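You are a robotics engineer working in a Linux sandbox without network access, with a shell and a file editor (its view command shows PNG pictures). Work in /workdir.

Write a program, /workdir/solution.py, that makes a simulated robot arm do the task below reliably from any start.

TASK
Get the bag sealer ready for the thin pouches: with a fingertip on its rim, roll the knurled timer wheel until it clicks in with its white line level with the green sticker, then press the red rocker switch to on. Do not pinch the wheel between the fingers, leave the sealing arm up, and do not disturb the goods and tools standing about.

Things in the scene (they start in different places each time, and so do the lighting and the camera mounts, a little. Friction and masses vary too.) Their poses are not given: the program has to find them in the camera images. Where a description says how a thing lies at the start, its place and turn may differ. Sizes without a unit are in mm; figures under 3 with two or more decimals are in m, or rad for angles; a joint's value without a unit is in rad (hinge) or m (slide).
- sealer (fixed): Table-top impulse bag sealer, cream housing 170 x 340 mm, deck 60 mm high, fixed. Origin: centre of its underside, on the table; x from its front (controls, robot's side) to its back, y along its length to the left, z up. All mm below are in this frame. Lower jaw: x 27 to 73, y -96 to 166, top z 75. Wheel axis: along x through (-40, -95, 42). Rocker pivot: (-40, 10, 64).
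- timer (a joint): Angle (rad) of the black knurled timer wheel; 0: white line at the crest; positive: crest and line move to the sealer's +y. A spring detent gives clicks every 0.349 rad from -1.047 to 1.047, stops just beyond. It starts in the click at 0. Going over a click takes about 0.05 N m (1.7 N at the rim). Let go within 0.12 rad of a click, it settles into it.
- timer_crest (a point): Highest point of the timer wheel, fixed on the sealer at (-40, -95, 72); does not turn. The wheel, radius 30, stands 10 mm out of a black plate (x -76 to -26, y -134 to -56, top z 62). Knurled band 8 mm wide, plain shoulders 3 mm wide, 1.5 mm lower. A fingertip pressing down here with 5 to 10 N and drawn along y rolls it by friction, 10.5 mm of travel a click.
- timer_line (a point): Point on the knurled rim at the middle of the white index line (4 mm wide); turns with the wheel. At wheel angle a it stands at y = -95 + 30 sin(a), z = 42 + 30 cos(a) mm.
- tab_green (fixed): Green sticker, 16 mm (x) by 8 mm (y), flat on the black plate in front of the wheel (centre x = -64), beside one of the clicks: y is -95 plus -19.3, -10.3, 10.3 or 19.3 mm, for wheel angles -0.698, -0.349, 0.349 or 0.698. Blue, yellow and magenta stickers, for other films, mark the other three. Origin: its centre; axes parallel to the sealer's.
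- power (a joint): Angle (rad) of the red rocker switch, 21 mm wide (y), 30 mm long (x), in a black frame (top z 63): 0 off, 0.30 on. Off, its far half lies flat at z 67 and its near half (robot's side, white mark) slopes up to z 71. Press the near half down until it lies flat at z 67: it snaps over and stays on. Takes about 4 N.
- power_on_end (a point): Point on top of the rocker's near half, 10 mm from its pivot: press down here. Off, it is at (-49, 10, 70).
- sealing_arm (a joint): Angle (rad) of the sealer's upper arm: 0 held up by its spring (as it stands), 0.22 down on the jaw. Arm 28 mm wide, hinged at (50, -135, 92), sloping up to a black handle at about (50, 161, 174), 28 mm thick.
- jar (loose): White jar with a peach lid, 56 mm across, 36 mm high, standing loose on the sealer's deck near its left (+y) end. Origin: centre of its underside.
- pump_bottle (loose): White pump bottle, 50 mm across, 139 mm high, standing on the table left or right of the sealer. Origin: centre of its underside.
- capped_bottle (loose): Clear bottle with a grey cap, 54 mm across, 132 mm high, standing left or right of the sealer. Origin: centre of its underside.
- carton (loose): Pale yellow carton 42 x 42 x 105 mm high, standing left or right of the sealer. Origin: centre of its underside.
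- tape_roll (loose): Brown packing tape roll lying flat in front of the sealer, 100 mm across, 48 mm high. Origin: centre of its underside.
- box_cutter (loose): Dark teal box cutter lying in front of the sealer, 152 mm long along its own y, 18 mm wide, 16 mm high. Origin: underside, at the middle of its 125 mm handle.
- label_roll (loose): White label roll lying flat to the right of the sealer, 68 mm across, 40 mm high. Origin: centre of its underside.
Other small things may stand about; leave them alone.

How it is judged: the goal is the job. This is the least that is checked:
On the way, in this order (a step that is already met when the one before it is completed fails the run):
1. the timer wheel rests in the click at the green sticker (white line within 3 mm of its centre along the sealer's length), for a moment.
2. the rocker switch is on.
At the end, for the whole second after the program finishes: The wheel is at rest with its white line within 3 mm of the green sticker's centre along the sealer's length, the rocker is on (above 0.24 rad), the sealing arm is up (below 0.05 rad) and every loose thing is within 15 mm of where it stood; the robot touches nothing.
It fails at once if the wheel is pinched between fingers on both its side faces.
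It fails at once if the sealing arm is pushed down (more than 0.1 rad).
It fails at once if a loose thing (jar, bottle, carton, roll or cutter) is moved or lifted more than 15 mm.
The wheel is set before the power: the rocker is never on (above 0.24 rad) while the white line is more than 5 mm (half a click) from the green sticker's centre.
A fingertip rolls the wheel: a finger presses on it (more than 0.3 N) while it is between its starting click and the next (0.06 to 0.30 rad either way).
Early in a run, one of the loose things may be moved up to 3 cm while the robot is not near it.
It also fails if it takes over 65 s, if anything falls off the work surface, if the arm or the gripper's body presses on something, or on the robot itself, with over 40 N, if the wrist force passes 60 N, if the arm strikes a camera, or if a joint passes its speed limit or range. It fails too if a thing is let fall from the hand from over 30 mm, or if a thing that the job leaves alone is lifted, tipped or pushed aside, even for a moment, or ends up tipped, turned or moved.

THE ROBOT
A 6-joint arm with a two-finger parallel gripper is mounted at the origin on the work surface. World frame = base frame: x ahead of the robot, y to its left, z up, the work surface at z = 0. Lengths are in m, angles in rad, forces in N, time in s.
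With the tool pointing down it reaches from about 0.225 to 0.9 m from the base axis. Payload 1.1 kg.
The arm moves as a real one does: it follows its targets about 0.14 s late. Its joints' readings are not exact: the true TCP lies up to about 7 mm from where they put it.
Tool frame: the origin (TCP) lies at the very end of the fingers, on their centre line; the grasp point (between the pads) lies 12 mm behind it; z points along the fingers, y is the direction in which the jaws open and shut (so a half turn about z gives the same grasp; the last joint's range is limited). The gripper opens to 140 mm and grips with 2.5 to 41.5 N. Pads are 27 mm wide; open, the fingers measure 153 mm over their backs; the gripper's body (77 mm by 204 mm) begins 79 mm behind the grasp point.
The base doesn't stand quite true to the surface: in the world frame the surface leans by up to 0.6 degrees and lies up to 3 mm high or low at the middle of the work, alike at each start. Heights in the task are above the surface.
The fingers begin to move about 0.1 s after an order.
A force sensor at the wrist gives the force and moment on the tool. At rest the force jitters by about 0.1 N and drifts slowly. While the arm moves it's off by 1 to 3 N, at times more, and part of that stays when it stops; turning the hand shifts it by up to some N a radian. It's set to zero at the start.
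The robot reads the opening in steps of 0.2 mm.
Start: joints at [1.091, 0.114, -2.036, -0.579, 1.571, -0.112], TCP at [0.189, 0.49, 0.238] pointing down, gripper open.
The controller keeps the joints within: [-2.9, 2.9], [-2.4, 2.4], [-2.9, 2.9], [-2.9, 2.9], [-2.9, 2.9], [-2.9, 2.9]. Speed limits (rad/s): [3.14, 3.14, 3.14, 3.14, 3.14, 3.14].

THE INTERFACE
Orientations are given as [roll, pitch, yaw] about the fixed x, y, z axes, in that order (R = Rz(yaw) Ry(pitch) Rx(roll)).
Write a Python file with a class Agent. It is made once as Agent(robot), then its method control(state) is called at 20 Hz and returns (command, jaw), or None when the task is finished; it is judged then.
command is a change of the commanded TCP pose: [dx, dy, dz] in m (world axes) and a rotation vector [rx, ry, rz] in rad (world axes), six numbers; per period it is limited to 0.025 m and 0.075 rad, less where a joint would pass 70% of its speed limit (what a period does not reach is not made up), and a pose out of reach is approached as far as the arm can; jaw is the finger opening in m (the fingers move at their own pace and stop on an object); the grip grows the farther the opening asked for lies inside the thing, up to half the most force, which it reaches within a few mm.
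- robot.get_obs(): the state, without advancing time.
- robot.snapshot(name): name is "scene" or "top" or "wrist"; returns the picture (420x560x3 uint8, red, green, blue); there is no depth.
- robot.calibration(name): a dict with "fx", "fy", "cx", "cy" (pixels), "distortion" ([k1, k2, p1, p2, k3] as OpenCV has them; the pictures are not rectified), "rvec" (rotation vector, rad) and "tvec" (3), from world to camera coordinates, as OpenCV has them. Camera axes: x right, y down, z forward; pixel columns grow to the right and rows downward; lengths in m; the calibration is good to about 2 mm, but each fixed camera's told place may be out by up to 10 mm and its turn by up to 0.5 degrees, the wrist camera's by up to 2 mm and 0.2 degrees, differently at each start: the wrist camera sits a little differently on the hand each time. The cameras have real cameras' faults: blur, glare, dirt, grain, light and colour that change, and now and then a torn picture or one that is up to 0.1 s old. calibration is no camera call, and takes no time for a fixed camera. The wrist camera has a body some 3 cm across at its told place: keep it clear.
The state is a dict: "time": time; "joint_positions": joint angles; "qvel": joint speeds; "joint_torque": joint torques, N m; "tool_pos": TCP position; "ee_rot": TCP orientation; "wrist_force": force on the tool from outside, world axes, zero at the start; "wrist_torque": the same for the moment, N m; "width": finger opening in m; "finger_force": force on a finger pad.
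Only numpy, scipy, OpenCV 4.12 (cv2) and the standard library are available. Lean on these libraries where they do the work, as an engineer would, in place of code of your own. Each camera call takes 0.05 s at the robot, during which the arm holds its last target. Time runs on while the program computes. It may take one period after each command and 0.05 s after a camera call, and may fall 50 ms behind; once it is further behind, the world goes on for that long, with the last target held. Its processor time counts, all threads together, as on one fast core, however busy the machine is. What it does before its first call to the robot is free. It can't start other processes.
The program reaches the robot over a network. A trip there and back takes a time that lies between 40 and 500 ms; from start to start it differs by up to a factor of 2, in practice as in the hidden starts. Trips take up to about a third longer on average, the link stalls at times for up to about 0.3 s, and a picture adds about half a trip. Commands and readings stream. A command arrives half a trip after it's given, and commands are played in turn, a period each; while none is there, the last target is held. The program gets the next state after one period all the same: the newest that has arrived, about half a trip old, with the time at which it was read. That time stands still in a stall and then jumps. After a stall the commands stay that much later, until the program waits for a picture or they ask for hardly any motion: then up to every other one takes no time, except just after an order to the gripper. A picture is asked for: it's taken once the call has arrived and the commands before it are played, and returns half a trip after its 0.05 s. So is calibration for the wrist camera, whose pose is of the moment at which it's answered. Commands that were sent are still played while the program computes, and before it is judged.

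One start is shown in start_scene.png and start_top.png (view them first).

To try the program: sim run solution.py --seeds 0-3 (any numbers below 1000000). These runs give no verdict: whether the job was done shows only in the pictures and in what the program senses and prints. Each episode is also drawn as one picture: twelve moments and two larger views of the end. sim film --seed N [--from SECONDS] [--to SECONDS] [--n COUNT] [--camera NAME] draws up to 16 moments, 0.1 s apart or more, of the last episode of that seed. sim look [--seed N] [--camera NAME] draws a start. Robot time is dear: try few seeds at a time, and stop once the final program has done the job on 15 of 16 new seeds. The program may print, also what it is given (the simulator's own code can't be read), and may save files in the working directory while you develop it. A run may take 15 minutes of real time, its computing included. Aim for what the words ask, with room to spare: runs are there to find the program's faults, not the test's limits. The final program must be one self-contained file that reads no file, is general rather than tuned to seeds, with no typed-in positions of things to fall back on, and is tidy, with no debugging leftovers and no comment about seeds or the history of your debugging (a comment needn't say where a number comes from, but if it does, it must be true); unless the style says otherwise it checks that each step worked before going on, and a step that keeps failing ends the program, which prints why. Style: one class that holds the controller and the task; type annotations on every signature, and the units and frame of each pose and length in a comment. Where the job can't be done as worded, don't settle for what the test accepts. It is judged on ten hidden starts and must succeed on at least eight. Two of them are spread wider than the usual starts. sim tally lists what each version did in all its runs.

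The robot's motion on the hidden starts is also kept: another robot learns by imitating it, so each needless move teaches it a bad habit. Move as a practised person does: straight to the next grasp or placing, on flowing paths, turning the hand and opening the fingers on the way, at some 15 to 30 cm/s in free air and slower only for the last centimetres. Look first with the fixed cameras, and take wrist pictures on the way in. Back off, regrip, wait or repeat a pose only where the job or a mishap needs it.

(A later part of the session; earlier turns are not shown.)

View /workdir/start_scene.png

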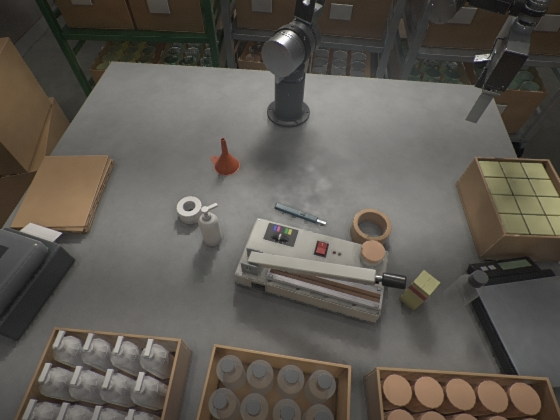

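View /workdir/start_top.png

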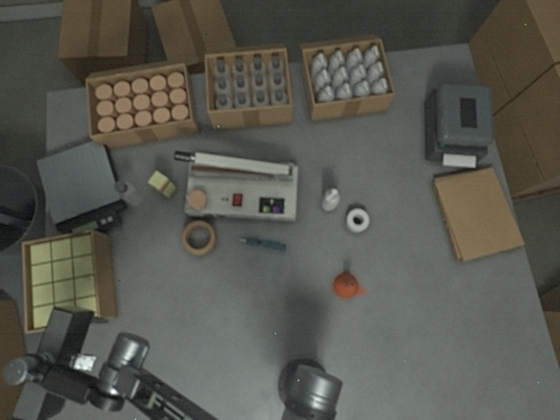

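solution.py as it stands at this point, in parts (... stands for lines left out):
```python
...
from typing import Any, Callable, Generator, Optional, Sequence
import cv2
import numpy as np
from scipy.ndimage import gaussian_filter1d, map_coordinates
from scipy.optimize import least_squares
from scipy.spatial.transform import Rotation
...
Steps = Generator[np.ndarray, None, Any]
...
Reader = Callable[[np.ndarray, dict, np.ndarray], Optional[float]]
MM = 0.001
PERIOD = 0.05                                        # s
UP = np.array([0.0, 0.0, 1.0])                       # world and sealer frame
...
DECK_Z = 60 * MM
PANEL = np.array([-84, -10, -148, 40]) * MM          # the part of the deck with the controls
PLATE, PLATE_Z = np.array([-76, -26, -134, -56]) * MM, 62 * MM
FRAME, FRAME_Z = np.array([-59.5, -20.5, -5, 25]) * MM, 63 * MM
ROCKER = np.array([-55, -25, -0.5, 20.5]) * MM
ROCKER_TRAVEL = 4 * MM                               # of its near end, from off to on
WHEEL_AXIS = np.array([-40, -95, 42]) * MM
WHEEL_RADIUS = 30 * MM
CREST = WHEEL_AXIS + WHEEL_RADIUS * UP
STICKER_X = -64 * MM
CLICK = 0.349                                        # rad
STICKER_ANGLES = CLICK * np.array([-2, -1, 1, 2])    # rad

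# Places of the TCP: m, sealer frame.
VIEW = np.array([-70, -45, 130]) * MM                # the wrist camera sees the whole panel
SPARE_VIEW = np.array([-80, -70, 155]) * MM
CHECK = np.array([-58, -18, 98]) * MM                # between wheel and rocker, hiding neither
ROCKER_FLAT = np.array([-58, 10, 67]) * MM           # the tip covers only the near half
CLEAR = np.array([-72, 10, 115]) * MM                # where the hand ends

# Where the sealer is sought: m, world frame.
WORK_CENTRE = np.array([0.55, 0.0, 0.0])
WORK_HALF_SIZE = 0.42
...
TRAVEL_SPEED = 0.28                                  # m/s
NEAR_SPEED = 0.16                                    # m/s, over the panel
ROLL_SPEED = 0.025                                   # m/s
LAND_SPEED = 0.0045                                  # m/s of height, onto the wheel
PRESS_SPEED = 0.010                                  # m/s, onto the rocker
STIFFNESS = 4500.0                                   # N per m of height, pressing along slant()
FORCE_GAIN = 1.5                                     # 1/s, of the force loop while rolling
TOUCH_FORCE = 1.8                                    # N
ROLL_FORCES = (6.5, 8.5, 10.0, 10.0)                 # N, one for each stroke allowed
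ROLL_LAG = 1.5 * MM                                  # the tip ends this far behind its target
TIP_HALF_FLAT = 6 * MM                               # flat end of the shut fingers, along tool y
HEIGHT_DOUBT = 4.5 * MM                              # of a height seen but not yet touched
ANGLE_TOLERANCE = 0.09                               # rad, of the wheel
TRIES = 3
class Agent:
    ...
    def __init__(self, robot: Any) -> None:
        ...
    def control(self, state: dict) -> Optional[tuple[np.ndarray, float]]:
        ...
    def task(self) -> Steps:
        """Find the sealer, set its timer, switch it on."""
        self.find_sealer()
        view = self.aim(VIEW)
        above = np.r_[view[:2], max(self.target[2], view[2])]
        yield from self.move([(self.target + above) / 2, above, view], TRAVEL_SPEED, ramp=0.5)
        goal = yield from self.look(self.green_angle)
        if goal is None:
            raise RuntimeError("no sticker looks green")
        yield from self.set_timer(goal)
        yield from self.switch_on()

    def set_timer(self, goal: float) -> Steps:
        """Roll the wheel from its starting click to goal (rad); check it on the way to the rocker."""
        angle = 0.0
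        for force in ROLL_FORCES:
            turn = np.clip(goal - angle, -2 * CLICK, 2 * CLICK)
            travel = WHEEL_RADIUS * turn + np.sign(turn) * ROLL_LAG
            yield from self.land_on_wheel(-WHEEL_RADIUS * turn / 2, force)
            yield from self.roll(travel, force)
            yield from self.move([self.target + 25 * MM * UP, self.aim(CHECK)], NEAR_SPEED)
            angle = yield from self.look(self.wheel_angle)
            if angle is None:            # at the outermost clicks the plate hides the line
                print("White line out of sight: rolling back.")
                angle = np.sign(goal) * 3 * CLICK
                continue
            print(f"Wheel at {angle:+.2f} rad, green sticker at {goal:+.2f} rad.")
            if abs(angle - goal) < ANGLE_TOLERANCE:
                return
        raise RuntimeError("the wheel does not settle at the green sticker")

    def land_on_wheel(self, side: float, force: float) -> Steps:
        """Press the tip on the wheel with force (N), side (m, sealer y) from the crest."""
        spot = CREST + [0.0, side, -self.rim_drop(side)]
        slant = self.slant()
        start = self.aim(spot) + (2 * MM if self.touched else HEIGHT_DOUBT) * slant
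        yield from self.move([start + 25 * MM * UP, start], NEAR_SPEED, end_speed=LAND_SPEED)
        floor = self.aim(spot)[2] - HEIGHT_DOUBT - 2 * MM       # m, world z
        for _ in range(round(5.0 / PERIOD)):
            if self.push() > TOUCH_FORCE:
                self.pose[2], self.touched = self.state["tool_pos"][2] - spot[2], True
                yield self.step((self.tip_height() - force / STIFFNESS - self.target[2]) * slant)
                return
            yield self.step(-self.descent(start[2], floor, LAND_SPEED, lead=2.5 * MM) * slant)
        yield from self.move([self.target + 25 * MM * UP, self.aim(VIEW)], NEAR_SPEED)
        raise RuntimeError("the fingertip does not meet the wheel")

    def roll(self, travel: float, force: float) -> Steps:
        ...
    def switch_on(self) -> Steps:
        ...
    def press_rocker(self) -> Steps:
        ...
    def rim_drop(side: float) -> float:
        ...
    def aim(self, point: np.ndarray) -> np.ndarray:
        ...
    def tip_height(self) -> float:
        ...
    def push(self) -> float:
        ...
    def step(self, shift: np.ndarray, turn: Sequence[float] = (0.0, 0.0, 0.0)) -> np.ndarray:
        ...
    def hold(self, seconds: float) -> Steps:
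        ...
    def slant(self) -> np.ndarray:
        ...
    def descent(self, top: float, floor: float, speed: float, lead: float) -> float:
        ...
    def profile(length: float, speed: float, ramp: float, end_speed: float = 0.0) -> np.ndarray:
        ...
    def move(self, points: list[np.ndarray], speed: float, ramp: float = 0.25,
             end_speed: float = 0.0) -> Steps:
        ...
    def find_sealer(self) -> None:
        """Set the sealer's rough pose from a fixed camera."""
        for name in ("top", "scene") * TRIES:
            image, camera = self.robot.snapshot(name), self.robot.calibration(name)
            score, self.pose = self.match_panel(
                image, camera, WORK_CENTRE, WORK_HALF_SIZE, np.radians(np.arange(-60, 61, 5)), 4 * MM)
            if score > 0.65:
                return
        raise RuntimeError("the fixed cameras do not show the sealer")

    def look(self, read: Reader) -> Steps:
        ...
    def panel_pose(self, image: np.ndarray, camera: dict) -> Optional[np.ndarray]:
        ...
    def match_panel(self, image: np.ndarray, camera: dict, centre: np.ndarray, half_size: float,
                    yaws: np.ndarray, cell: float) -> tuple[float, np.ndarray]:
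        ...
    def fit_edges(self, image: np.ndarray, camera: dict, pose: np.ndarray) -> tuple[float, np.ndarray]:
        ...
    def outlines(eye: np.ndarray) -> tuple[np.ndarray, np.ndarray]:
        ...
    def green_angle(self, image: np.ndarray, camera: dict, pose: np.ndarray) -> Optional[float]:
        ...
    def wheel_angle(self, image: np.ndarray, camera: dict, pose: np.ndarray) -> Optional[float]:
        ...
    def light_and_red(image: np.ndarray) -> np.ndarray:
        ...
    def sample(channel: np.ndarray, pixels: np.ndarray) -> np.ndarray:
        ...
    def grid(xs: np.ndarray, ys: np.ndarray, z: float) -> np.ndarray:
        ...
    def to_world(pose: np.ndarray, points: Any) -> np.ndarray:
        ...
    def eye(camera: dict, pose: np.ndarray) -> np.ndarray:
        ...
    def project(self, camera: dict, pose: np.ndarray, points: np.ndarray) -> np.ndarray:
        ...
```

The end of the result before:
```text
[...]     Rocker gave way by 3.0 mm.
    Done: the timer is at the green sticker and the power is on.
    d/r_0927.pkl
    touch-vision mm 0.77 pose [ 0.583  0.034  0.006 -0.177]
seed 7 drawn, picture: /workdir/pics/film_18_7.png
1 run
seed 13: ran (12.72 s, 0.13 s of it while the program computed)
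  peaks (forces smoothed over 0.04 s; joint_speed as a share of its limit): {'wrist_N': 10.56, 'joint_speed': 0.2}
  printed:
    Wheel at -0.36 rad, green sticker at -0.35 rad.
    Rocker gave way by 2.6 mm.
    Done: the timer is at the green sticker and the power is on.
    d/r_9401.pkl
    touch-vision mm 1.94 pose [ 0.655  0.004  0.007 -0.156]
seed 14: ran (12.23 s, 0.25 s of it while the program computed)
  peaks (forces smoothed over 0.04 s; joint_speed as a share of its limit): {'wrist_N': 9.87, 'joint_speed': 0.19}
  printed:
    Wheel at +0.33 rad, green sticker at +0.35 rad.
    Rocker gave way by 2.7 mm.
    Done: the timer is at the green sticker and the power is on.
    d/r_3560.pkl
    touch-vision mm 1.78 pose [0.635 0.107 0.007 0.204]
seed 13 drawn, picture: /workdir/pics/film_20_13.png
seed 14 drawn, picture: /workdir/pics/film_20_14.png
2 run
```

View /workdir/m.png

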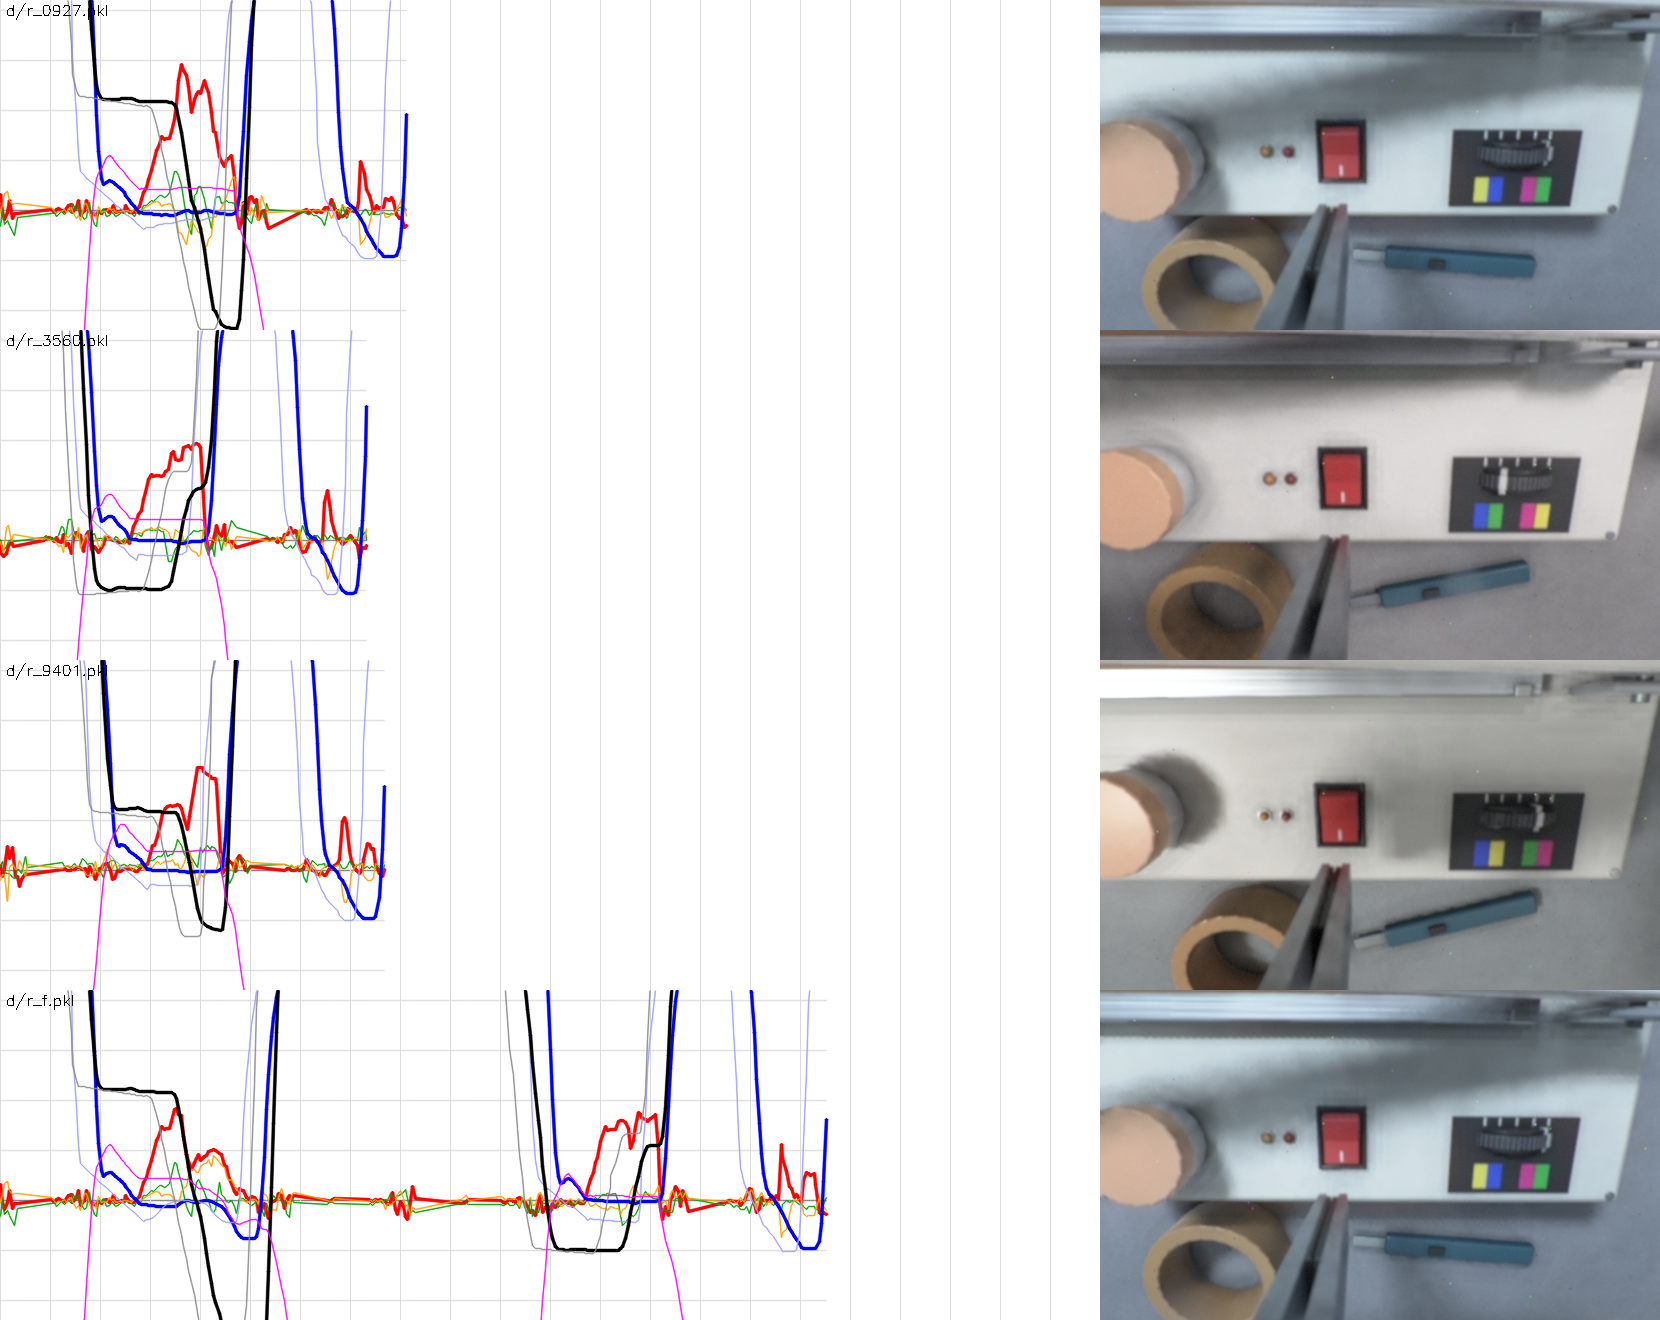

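```bash
cd /workdir; python3 - <<'E'
s=open('solution.py').read()
def rep(a,b):
    global s
    assert s.count(a)==1,a
    s=s.replace(a,b)
rep('''            score, self.pose = self.match_panel(
                image, camera, WORK_CENTRE, WORK_HALF_SIZE, np.radians(np.arange(-60, 61, 5)), 4 * MM)
''','''            score, self.pose = self.match_panel(image, camera, WORK_CENTRE, WORK_HALF_SIZE, yaws, 4 * MM)
''')
rep('''        for name in ("top", "scene") * TRIES:
''','''        yaws = np.radians(np.arange(-60, 61, 5))
        for name in ("top", "scene") * TRIES:
''')
rep("SPARE_VIEW = np.array([-80, -70, 155]) * MM\n","SPARE_VIEW = np.array([-80, -70, 155]) * MM          # the same along another line of sight\n")
rep("        view = self.aim(VIEW)\n","        view = self.aim(VIEW)            # m, world; stay high above the goods until near it\n")
rep("        spot = CREST + [0.0, side, -self.rim_drop(side)]\n","        spot = CREST + [0.0, side, -self.rim_drop(side)]        # m, sealer frame\n")
rep('''            travel = WHEEL_RADIUS * turn + np.sign(turn) * ROLL_LAG
''','''            travel = WHEEL_RADIUS * turn + np.sign(turn) * ROLL_LAG      # m, sealer y
''')
open('solution.py','w').write(s)
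E
sed -n 1,275p solution.py; sim run solution.py --seeds 100-107
```

```text
"""Roll the bag sealer's timer wheel to the green sticker, then switch the sealer on.

The shut fingers serve as one fingertip.  A fixed camera finds the sealer, the wrist
camera measures its control panel on the way in, and touch gives the exact height.

Units are m, rad, N and s unless a comment says otherwise.
World frame: the robot's base.  Sealer frame: origin at the centre of its underside,
x from front to back, y to the left, z up.
A sealer pose is [x, y, z, yaw] of the sealer frame in the world frame.
"""
from typing import Any, Callable, Generator, Optional, Sequence

import cv2
import numpy as np
from scipy.ndimage import gaussian_filter1d, map_coordinates
from scipy.optimize import least_squares
from scipy.spatial.transform import Rotation

# A piece of the task: yields one TCP command (m and rad, world axes) per period.
Steps = Generator[np.ndarray, None, Any]
# Reads an angle (rad), or None, from a picture, its calibration and the sealer pose.
Reader = Callable[[np.ndarray, dict, np.ndarray], Optional[float]]

MM = 0.001
PERIOD = 0.05                                        # s
UP = np.array([0.0, 0.0, 1.0])                       # world and sealer frame

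# The sealer: m, sealer frame.  Rectangles are (x from, x to, y from, y to).
DECK_Z = 60 * MM
PANEL = np.array([-84, -10, -148, 40]) * MM          # the part of the deck with the controls
PLATE, PLATE_Z = np.array([-76, -26, -134, -56]) * MM, 62 * MM
FRAME, FRAME_Z = np.array([-59.5, -20.5, -5, 25]) * MM, 63 * MM
ROCKER = np.array([-55, -25, -0.5, 20.5]) * MM
ROCKER_TRAVEL = 4 * MM                               # of its near end, from off to on
WHEEL_AXIS = np.array([-40, -95, 42]) * MM
WHEEL_RADIUS = 30 * MM
CREST = WHEEL_AXIS + WHEEL_RADIUS * UP
STICKER_X = -64 * MM
CLICK = 0.349                                        # rad
STICKER_ANGLES = CLICK * np.array([-2, -1, 1, 2])    # rad

# Places of the TCP: m, sealer frame.
VIEW = np.array([-70, -45, 130]) * MM                # the wrist camera sees the whole panel
SPARE_VIEW = np.array([-80, -70, 155]) * MM          # the same along another line of sight
CHECK = np.array([-58, -18, 98]) * MM                # between wheel and rocker, hiding neither
ROCKER_FLAT = np.array([-58, 10, 67]) * MM           # the tip covers only the near half
CLEAR = np.array([-72, 10, 115]) * MM                # where the hand ends

# Where the sealer is sought: m, world frame.
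WORK_CENTRE = np.array([0.55, 0.0, 0.0])
WORK_HALF_SIZE = 0.42

# Motion and touch.
TRAVEL_SPEED = 0.28                                  # m/s
NEAR_SPEED = 0.16                                    # m/s, over the panel
ROLL_SPEED = 0.025                                   # m/s
LAND_SPEED = 0.0045                                  # m/s of height, onto the wheel
PRESS_SPEED = 0.010                                  # m/s, onto the rocker
STIFFNESS = 4500.0                                   # N per m of height, pressing along slant()
FORCE_GAIN = 1.5                                     # 1/s, of the force loop while rolling
TOUCH_FORCE = 1.8                                    # N
ROLL_FORCES = (6.5, 8.5, 10.0, 10.0)                 # N, one for each stroke allowed
ROLL_LAG = 1.5 * MM                                  # the tip ends this far behind its target
TIP_HALF_FLAT = 6 * MM                               # flat end of the shut fingers, along tool y
HEIGHT_DOUBT = 4.5 * MM                              # of a height seen but not yet touched
ANGLE_TOLERANCE = 0.09                               # rad, of the wheel
TRIES = 3


class Agent:
    """Controller and task.  The task is a generator that control() steps through."""

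    def __init__(self, robot: Any) -> None:
        self.robot = robot
        self.state = robot.get_obs()
        self.target = np.array(self.state["tool_pos"], float)   # commanded TCP, m, world
        self.target_rot = Rotation.from_euler("xyz", self.state["ee_rot"])   # world
        self.offset = np.zeros(3)     # TCP reading minus target when at rest, m, world
        self.force_zero = 0.0         # vertical wrist force in free air, N
        self.pose = np.zeros(4)       # sealer pose
        self.touched = False          # whether the pose's height comes from touch
        self.steps = self.task()

    def control(self, state: dict) -> Optional[tuple[np.ndarray, float]]:
        """Give the next command, with the fingers shut, or None at the end."""
        self.state = state
        try:
            return next(self.steps), 0.0
        except StopIteration:
            print("Done: the timer is at the green sticker and the power is on.")
        except RuntimeError as reason:
            print(f"Stopped: {reason}.")
        return None

    # ------------------------------------------------------------------ the task

    def task(self) -> Steps:
        """Find the sealer, set its timer, switch it on."""
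        self.find_sealer()
        view = self.aim(VIEW)            # m, world; stay high above the goods until near it
        above = np.r_[view[:2], max(self.target[2], view[2])]
        yield from self.move([(self.target + above) / 2, above, view], TRAVEL_SPEED, ramp=0.5)
        goal = yield from self.look(self.green_angle)
        if goal is None:
            raise RuntimeError("no sticker looks green")
        yield from self.set_timer(goal)
        yield from self.switch_on()

    def set_timer(self, goal: float) -> Steps:
        """Roll the wheel from its starting click to goal (rad); check it on the way to the rocker."""
        angle = 0.0
        for force in ROLL_FORCES:
            turn = np.clip(goal - angle, -2 * CLICK, 2 * CLICK)
            travel = WHEEL_RADIUS * turn + np.sign(turn) * ROLL_LAG      # m, sealer y
            yield from self.land_on_wheel(-WHEEL_RADIUS * turn / 2, force)
            yield from self.roll(travel, force)
            yield from self.move([self.target + 25 * MM * UP, self.aim(CHECK)], NEAR_SPEED)
            angle = yield from self.look(self.wheel_angle)
            if angle is None:            # at the outermost clicks the plate hides the line
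                print("White line out of sight: rolling back.")
                angle = np.sign(goal) * 3 * CLICK
                continue
            print(f"Wheel at {angle:+.2f} rad, green sticker at {goal:+.2f} rad.")
            if abs(angle - goal) < ANGLE_TOLERANCE:
                return
        raise RuntimeError("the wheel does not settle at the green sticker")

    def land_on_wheel(self, side: float, force: float) -> Steps:
        """Press the tip on the wheel with force (N), side (m, sealer y) from the crest."""
        spot = CREST + [0.0, side, -self.rim_drop(side)]        # m, sealer frame
        slant = self.slant()
        start = self.aim(spot) + (2 * MM if self.touched else HEIGHT_DOUBT) * slant
        yield from self.move([start + 25 * MM * UP, start], NEAR_SPEED, end_speed=LAND_SPEED)
        floor = self.aim(spot)[2] - HEIGHT_DOUBT - 2 * MM       # m, world z
        for _ in range(round(5.0 / PERIOD)):
            if self.push() > TOUCH_FORCE:
                self.pose[2], self.touched = self.state["tool_pos"][2] - spot[2], True
                yield self.step((self.tip_height() - force / STIFFNESS - self.target[2]) * slant)
                return
            yield self.step(-self.descent(start[2], floor, LAND_SPEED, lead=2.5 * MM) * slant)
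        yield from self.move([self.target + 25 * MM * UP, self.aim(VIEW)], NEAR_SPEED)
        raise RuntimeError("the fingertip does not meet the wheel")

    def roll(self, travel: float, force: float) -> Steps:
        """Draw the tip by travel (m, sealer y) over the crest, pressing with force (N)."""
        along = Rotation.from_euler("z", self.pose[3]).apply([0.0, 1.0, 0.0])
        sides = np.sign(travel) * self.profile(abs(travel), ROLL_SPEED, 0.25) - travel / 2
        sides = np.r_[sides, np.full(3, sides[-1])]      # a moment for the click to catch
        for before, after in zip(sides, sides[1:]):
            rise = self.rim_drop(before) - self.rim_drop(after)
            ease = FORCE_GAIN * np.clip(self.push() - force, -1.5, 4.0) / STIFFNESS * PERIOD
            yield self.step((after - before) * along + rise * UP + ease * self.slant())

    def switch_on(self) -> Steps:
        """Press the rocker's near half flat and lift clear."""
        for _ in range(TRIES):
            start = self.aim(ROCKER_FLAT + (ROCKER_TRAVEL + 2 * MM) * UP)
            yield from self.move([start + 20 * MM * UP, start], NEAR_SPEED, end_speed=PRESS_SPEED)
            is_on = yield from self.press_rocker()
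            yield from self.move([self.target + 20 * MM * UP, self.aim(CLEAR)], NEAR_SPEED)
            if is_on:
                return
            yield from self.look(self.wheel_angle)
        raise RuntimeError("the rocker does not snap over")

    def press_rocker(self) -> Steps:
        """Push down; return whether the rocker gave way or is felt to lie flat."""
        flat = self.aim(ROCKER_FLAT)[2]      # heights: m, world z, as targets
        top, floor, met = self.target[2], flat - 1.8 * MM, None
        for _ in range(round(3.5 / PERIOD)):
            height, force = self.tip_height(), self.push()
            if met is None and force > TOUCH_FORCE:
                met = height
                floor = max(floor, met - ROCKER_TRAVEL)
            if met is not None and met - height > 0.65 * ROCKER_TRAVEL:
                print(f"Rocker gave way by {(met - height) / MM:.1f} mm.")
                return True
            if force > 8.0 and abs(height - flat) < 1.5 * MM:
                print("Rocker felt to lie flat.")
                return True
            yield self.step(-self.descent(top, floor, PRESS_SPEED, lead=3.8 * MM) * UP)
        return False

    @staticmethod
    def rim_drop(side: float) -> float:
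        """How far (m) below the crest the tip meets the rim when side (m) off the crest."""
        return max(abs(side) - TIP_HALF_FLAT, 0.0) ** 2 / (2 * WHEEL_RADIUS)

    # ------------------------------------------------------------------ motion

    def aim(self, point: np.ndarray) -> np.ndarray:
        """The target (m, world) that brings the TCP to point (m, sealer frame)."""
        return self.to_world(self.pose, point) - self.offset

    def tip_height(self) -> float:
        """The target height (m, world) that would leave the tip where it is, unloaded."""
        return self.state["tool_pos"][2] - self.offset[2]

    def push(self) -> float:
        """The force (N) with which the tip presses down."""
        return self.state["wrist_force"][2] - self.force_zero

    def step(self, shift: np.ndarray, turn: Sequence[float] = (0.0, 0.0, 0.0)) -> np.ndarray:
        """The command for a shift (m) and a turn (rotation vector, rad), world axes."""
        self.target = self.target + shift
        self.target_rot = Rotation.from_rotvec(turn) * self.target_rot
        return np.r_[shift, turn]

    def hold(self, seconds: float) -> Steps:
        """Keep the target where it is."""
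        for _ in range(round(seconds / PERIOD)):
            yield np.zeros(6)

    def slant(self) -> np.ndarray:
        """The line (world axes, per unit of height) along which to press on the wheel.

        Sent straight down, the arm also shoves outwards; drawn in towards its base as it
        goes down, it presses squarely and more softly.
        """
        return np.r_[self.target[:2] / np.linalg.norm(self.target[:2]), 1.0]

    def descent(self, top: float, floor: float, speed: float, lead: float) -> float:
        """This period's drop (m) on the way from top to floor (m, world z) at speed (m/s).

        The target stays within lead (m) of the tip as last read, which bounds the force
        however late the readings come.
        """
        lowest = max(floor, min(top, self.tip_height()) - lead)
        return float(np.clip(self.target[2] - lowest, 0.0, speed * PERIOD))

    @staticmethod
    def profile(length: float, speed: float, ramp: float, end_speed: float = 0.0) -> np.ndarray:
        """Distance (m) gone at each period, with smooth ramps (s) up to speed (m/s) and down."""
        duration = max(length / speed + ramp, 2 * ramp)
        count = int(np.ceil(duration / PERIOD))
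        t = (np.arange(count) + 0.5) * PERIOD
        rise = np.sin(np.pi / 2 * np.minimum(t / ramp, 1.0)) ** 2
        speeds = rise * (end_speed + (speed - end_speed) * rise[::-1])
        return length * np.r_[0.0, np.cumsum(speeds)] / speeds.sum()

    def move(self, points: list[np.ndarray], speed: float, ramp: float = 0.25,
             end_speed: float = 0.0) -> Steps:
        """Follow the Bezier curve from the target over control points (m, world).

        On the way the hand turns to point down, square to the sealer, with its body along
        the sealer's length and so clear of the sealing arm.
        """
        u = np.linspace(0.0, 1.0, 200)[:, None]
        curve = np.array([self.target, *points])[:, None]
        while len(curve) > 1:
            curve = (1 - u) * curve[:-1] + u * curve[1:]
        curve = curve[0]
        arc = np.r_[0.0, np.cumsum(np.linalg.norm(np.diff(curve, axis=0), axis=1))]
        square = Rotation.from_euler("xyz", [np.pi, 0.0, self.pose[3]])
        turn = (square * self.target_rot.inv()).as_rotvec()
        gone = self.profile(arc[-1], speed, ramp, end_speed)
        for before, after in zip(gone, gone[1:]):
            point = np.array([np.interp(after, arc, axis) for axis in curve.T])
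            yield self.step(point - self.target, turn * (after - before) / arc[-1])

    # ------------------------------------------------------------------ seeing

    def find_sealer(self) -> None:
        """Set the sealer's rough pose from a fixed camera."""
        yaws = np.radians(np.arange(-60, 61, 5))
        for name in ("top", "scene") * TRIES:
            image, camera = self.robot.snapshot(name), self.robot.calibration(name)
            score, self.pose = self.match_panel(image, camera, WORK_CENTRE, WORK_HALF_SIZE, yaws, 4 * MM)
            if score > 0.65:
                return
        raise RuntimeError("the fixed cameras do not show the sealer")

    def look(self, read: Reader) -> Steps:
        """Refine the sealer's pose with the wrist camera; return what read finds (rad or None)."""
        panel_seen = False
seed 100: ran (12.21 s, 0.25 s of it while the program computed)
  peaks (forces smoothed over 0.04 s; joint_speed as a share of its limit): {'wrist_N': 10.49, 'joint_speed': 0.22}
  printed:
    Wheel at +0.34 rad, green sticker at +0.35 rad.
    Rocker gave way by 3.1 mm.
    Done: the timer is at the green sticker and the power is on.
seed 101: ran (12.6 s, 0.25 s of it while the program computed)
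  peaks (forces smoothed over 0.04 s; joint_speed as a share of its limit): {'wrist_N': 10.47, 'joint_speed': 0.21}
  printed:
    Wheel at +0.68 rad, green sticker at +0.70 rad.
    Rocker gave way by 2.9 mm.
    Done: the timer is at the green sticker and the power is on.
seed 102: ran (11.46 s, 0.25 s of it while the program computed)
  peaks (forces smoothed over 0.04 s; joint_speed as a share of its limit): {'wrist_N': 9.94, 'joint_speed': 0.2}
  printed:
    Wheel at +0.68 rad, green sticker at +0.70 rad.
    Rocker gave way by 3.0 mm.
    Done: the timer is at the green sticker and the power is on.
seed 103: ran (12.67 s, 0.2 s of it while the program computed)
  peaks (forces smoothed over 0.04 s; joint_speed as a share of its limit): {'wrist_N': 12.95, 'joint_speed': 0.22}
  printed:
    Wheel at +0.69 rad, green sticker at +0.70 rad.
    Rocker gave way by 2.8 mm.
    Done: the timer is at the green sticker and the power is on.
seed 104: ran (12.26 s, 0.25 s of it while the program computed)
  peaks (forces smoothed over 0.04 s; joint_speed as a share of its limit): {'wrist_N': 13.73, 'joint_speed': 0.21}
  printed:
    Wheel at -0.73 rad, green sticker at -0.70 rad.
    Rocker gave way by 2.7 mm.
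    Done: the timer is at the green sticker and the power is on.
seed 105: ran (12.06 s, 0.17 s of it while the program computed)
  peaks (forces smoothed over 0.04 s; joint_speed as a share of its limit): {'wrist_N': 11.52, 'joint_speed': 0.22}
  printed:
    Wheel at -0.72 rad, green sticker at -0.70 rad.
    Rocker gave way by 2.9 mm.
    Done: the timer is at the green sticker and the power is on.
seed 106: ran (12.04 s, 0.18 s of it while the program computed)
  peaks (forces smoothed over 0.04 s; joint_speed as a share of its limit): {'wrist_N': 12.09, 'joint_speed': 0.22}
  printed:
    Wheel at +0.68 rad, green sticker at +0.70 rad.
    Rocker gave way by 3.1 mm.
    Done: the timer is at the green sticker and the power is on.
seed 107: ran (12.4 s, 0.2 s of it while the program computed)
  peaks (forces smoothed over 0.04 s; joint_speed as a share of its limit): {'wrist_N': 9.16, 'joint_speed': 0.23}
  printed:
    Wheel at +0.34 rad, green sticker at +0.35 rad.
    Rocker gave way by 2.8 mm.
    Done: the timer is at the green sticker and the power is on.
seed 100 drawn, picture: /workdir/pics/film_28_100.png
seed 101 drawn, picture: /workdir/pics/film_28_101.png
seed 102 drawn, picture: /workdir/pics/film_28_102.png
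seed 103 drawn, picture: /workdir/pics/film_28_103.png
seed 104 drawn, picture: /workdir/pics/film_28_104.png
seed 105 drawn, picture: /workdir/pics/film_28_105.png
seed 106 drawn, picture: /workdir/pics/film_28_106.png
seed 107 drawn, picture: /workdir/pics/film_28_107.png
8 run
```

```bash
cd /workdir; cat > a2.py <<'E'
import pickle,glob,numpy as np
np.set_printoptions(precision=1,suppress=True,linewidth=220)
for f in sorted(glob.glob('d/r_*')+glob.glob('d/old/r_*')):
    L=pickle.load(open(f,'rb'))['log'];p=L[-1][2]
    z=np.array([l[0]['tool_pos'][2]-p[2] for l in L])*1e3;c=np.array([l[1][2]-p[2] for l in L])*1e3
    F=np.array([l[0]['wrist_force'][2]-l[4] for l in L])
    k=[l[3] for l in L].index(True); i=np.arange(len(L))
    w=(i<k)&(c<79); r=(i>k+40)&(c<74)&(np.gradient(c)<=0)
    m=lambda s:F[s].max() if s.any() else np.nan
    print(f,'wheel: high %.1f slow %.1f | rocker: high %.1f slow %.1f'%(m(w&(z>78)),m(w&(z<=78)&(z>72.3)),m(r&(z>73.5)),m(r&(z<=73.5)&(z>71.8))))
E
python3 a2.py
```

View /workdir/pics/film_28_104.png

```text
d/old/r_0927.pkl wheel: high 1.0 slow 0.5 | rocker: high nan slow nan
d/old/r_1418.pkl wheel: high 0.1 slow 0.1 | rocker: high 0.4 slow 0.5
d/old/r_1427.pkl wheel: high 0.4 slow 0.3 | rocker: high 1.0 slow 0.1
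d/old/r_2357.pkl wheel: high 0.3 slow 0.3 | rocker: high 0.4 slow 0.3
d/old/r_6440.pkl wheel: high 1.4 slow -0.0 | rocker: high 0.4 slow -0.1
d/old/r_6824.pkl wheel: high 0.4 slow 0.2 | rocker: high 0.1 slow -0.0
d/old/r_8438.pkl wheel: high 0.9 slow 0.6 | rocker: high 0.9 slow 8.1
d/old/r_9975.pkl wheel: high 0.1 slow 0.3 | rocker: high 1.7 slow 0.6
d/r_0927.pkl wheel: high 1.0 slow 0.5 | rocker: high 1.3 slow 0.4
d/r_3560.pkl wheel: high 0.6 slow 0.1 | rocker: high 1.4 slow 0.6
d/r_9401.pkl wheel: high 0.9 slow 0.8 | rocker: high 1.1 slow 0.5
d/r_f.pkl wheel: high 1.0 slow 0.5 | rocker: high 1.5 slow 8.1
```

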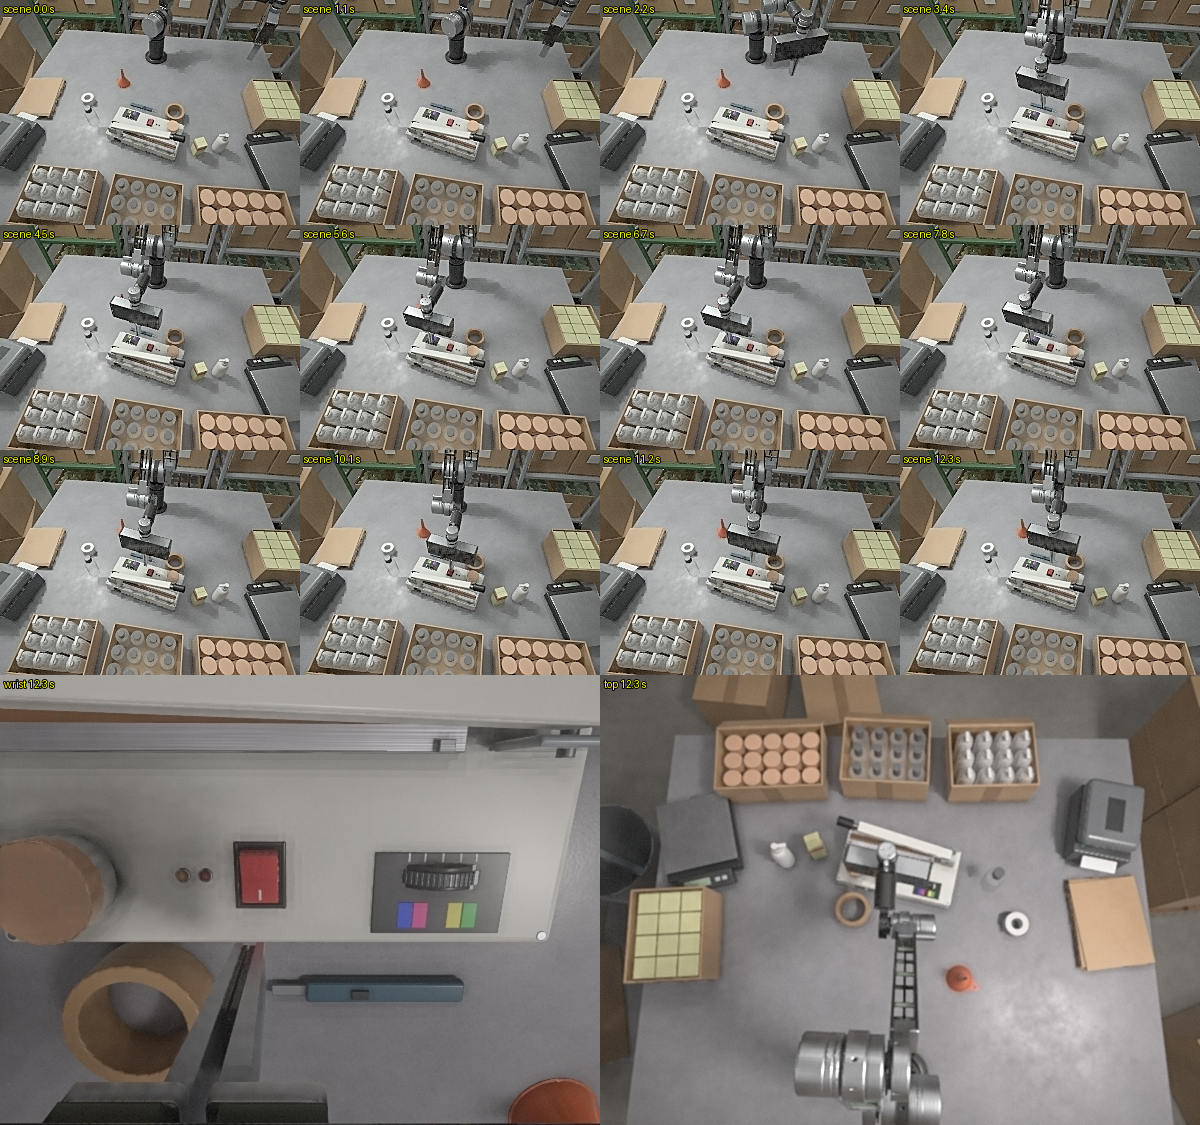

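```bash
cd /workdir; python3 - <<'E'
s=open('solution.py').read()
def rep(a,b):
    global s
    assert s.count(a)==1,a
    s=s.replace(a,b)
rep("            if self.push() > TOUCH_FORCE:\n","            if self.in_touch(start[2]):\n")
rep("            if met is None and force > TOUCH_FORCE:\n","            if met is None and self.in_touch(top):\n")
rep("            if met is not None and met - height > 0.65 * ROCKER_TRAVEL:\n","            if met is not None and met - height > 0.65 * ROCKER_TRAVEL and height < flat + 2 * MM:\n")
rep("if force > 8.0 and","if force > FIRM_FORCE and")
rep("TOUCH_FORCE = 1.8                                    # N\n","TOUCH_FORCE = 1.8                                    # N\nFIRM_FORCE = 7.0                                     # N, more than the rocker takes\n")
rep('''    def step(self''','''    def in_touch(self, top: float) -> bool:
        """Whether the tip has met something on a slow descent from top (m, world z).

        Late readings from the fast move above top carry braking forces, not light touches.
        """
        return self.push() > (TOUCH_FORCE if self.tip_height() < top + 0.5 * MM else FIRM_FORCE)

    def step(self''')
open('solution.py','w').write(s)
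E
sim run solution.py --seeds 200-207 | grep -v drawn; sim run solution.py --seeds 208-215 | grep -v drawn
python3 -c "
import cv2,glob,numpy as np
I=[cv2.imread(glob.glob(f'pics/film_*_{s}.png')[0])[675:] for s in range(200,216)]
W=[i[140:290,200:560] for i in I]; W=[cv2.resize(w,None,fx=1.25,fy=1.25,interpolation=cv2.INTER_CUBIC) for w in W]
cv2.imwrite('m.png',np.vstack([np.hstack(W[i:i+4]) for i in range(0,16,4)]))
T=[i[110:330,700:1100] for i in I]
cv2.imwrite('m2.png',np.vstack([np.hstack(T[i:i+4]) for i in range(0,16,4)]))"
```

View /workdir/m.png

View /workdir/m2.png

```text
seed 200: ran (12.34 s, 0.26 s of it while the program computed)
  peaks (forces smoothed over 0.04 s; joint_speed as a share of its limit): {'wrist_N': 6.87, 'joint_speed': 0.19}
  printed:
    Wheel at +0.33 rad, green sticker at +0.35 rad.
    Rocker gave way by 3.0 mm.
    Done: the timer is at the green sticker and the power is on.
seed 201: ran (10.92 s, 0.26 s of it while the program computed)
  peaks (forces smoothed over 0.04 s; joint_speed as a share of its limit): {'wrist_N': 14.08, 'joint_speed': 0.21}
  printed:
    Wheel at -0.36 rad, green sticker at -0.35 rad.
    Rocker gave way by 3.0 mm.
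    Done: the timer is at the green sticker and the power is on.
seed 202: ran (11.95 s, 0.19 s of it while the program computed)
  peaks (forces smoothed over 0.04 s; joint_speed as a share of its limit): {'wrist_N': 42.53, 'joint_speed': 0.23}
  printed:
    Wheel at +0.70 rad, green sticker at +0.70 rad.
    Rocker gave way by 2.6 mm.
    Done: the timer is at the green sticker and the power is on.
seed 203: ran (11.72 s, 0.21 s of it while the program computed)
  peaks (forces smoothed over 0.04 s; joint_speed as a share of its limit): {'wrist_N': 8.76, 'joint_speed': 0.21}
  printed:
    Wheel at +0.33 rad, green sticker at +0.35 rad.
    Rocker gave way by 3.0 mm.
    Done: the timer is at the green sticker and the power is on.
seed 204: ran (10.91 s, 0.23 s of it while the program computed)
  peaks (forces smoothed over 0.04 s; joint_speed as a share of its limit): {'wrist_N': 10.66, 'joint_speed': 0.22}
  printed:
    Wheel at +0.34 rad, green sticker at +0.35 rad.
    Rocker gave way by 3.0 mm.
    Done: the timer is at the green sticker and the power is on.
seed 205: ran (12.12 s, 0.2 s of it while the program computed)
  peaks (forces smoothed over 0.04 s; joint_speed as a share of its limit): {'wrist_N': 12.46, 'joint_speed': 0.19}
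  printed:
    Wheel at -0.36 rad, green sticker at -0.35 rad.
    Rocker gave way by 2.6 mm.
    Done: the timer is at the green sticker and the power is on.
seed 206: ran (11.77 s, 0.25 s of it while the program computed)
  peaks (forces smoothed over 0.04 s; joint_speed as a share of its limit): {'wrist_N': 11.15, 'joint_speed': 0.2}
  printed:
    Wheel at +0.68 rad, green sticker at +0.70 rad.
    Rocker gave way by 3.1 mm.
    Done: the timer is at the green sticker and the power is on.
seed 207: ran (11.19 s, 0.18 s of it while the program computed)
  peaks (forces smoothed over 0.04 s; joint_speed as a share of its limit): {'wrist_N': 13.33, 'joint_speed': 0.23}
  printed:
    Wheel at +0.34 rad, green sticker at +0.35 rad.
    Rocker gave way by 2.8 mm.
    Done: the timer is at the green sticker and the power is on.
8 run
seed 208: ran (12.42 s, 0.26 s of it while the program computed)
  peaks (forces smoothed over 0.04 s; joint_speed as a share of its limit): {'wrist_N': 13.53, 'joint_speed': 0.23}
  printed:
    Wheel at -0.73 rad, green sticker at -0.70 rad.
    Rocker gave way by 2.9 mm.
    Done: the timer is at the green sticker and the power is on.
seed 209: ran (12.89 s, 0.27 s of it while the program computed)
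  peaks (forces smoothed over 0.04 s; joint_speed as a share of its limit): {'wrist_N': 13.78, 'joint_speed': 0.22}
  printed:
    Wheel at -0.72 rad, green sticker at -0.70 rad.
    Rocker gave way by 2.7 mm.
    Done: the timer is at the green sticker and the power is on.
seed 210: ran (11.85 s, 0.24 s of it while the program computed)
  peaks (forces smoothed over 0.04 s; joint_speed as a share of its limit): {'wrist_N': 11.02, 'joint_speed': 0.24}
  printed:
    Wheel at +0.34 rad, green sticker at +0.35 rad.
    Rocker gave way by 2.6 mm.
    Done: the timer is at the green sticker and the power is on.
seed 211: ran (11.84 s, 0.21 s of it while the program computed)
  peaks (forces smoothed over 0.04 s; joint_speed as a share of its limit): {'wrist_N': 11.61, 'joint_speed': 0.24}
  printed:
    Wheel at -0.36 rad, green sticker at -0.35 rad.
    Rocker gave way by 2.9 mm.
    Done: the timer is at the green sticker and the power is on.
seed 212: ran (12.03 s, 0.17 s of it while the program computed)
  peaks (forces smoothed over 0.04 s; joint_speed as a share of its limit): {'wrist_N': 9.51, 'joint_speed': 0.23}
  printed:
    Wheel at +0.69 rad, green sticker at +0.70 rad.
    Rocker gave way by 2.8 mm.
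    Done: the timer is at the green sticker and the power is on.
seed 213: ran (11.28 s, 0.13 s of it while the program computed)
  peaks (forces smoothed over 0.04 s; joint_speed as a share of its limit): {'wrist_N': 9.59, 'joint_speed': 0.2}
  printed:
    Wheel at -0.36 rad, green sticker at -0.35 rad.
    Rocker gave way by 3.2 mm.
    Done: the timer is at the green sticker and the power is on.
seed 214: ran (12.46 s, 0.14 s of it while the program computed)
  peaks (forces smoothed over 0.04 s; joint_speed as a share of its limit): {'wrist_N': 12.09, 'joint_speed': 0.22}
  printed:
    Wheel at +0.67 rad, green sticker at +0.70 rad.
    Rocker gave way by 2.9 mm.
    Done: the timer is at the green sticker and the power is on.
seed 215: ran (11.92 s, 0.18 s of it while the program computed)
  peaks (forces smoothed over 0.04 s; joint_speed as a share of its limit): {'wrist_N': 8.03, 'joint_speed': 0.2}
  printed:
    Wheel at +0.34 rad, green sticker at +0.35 rad.
    Rocker gave way by 3.0 mm.
    Done: the timer is at the green sticker and the power is on.
8 run
```

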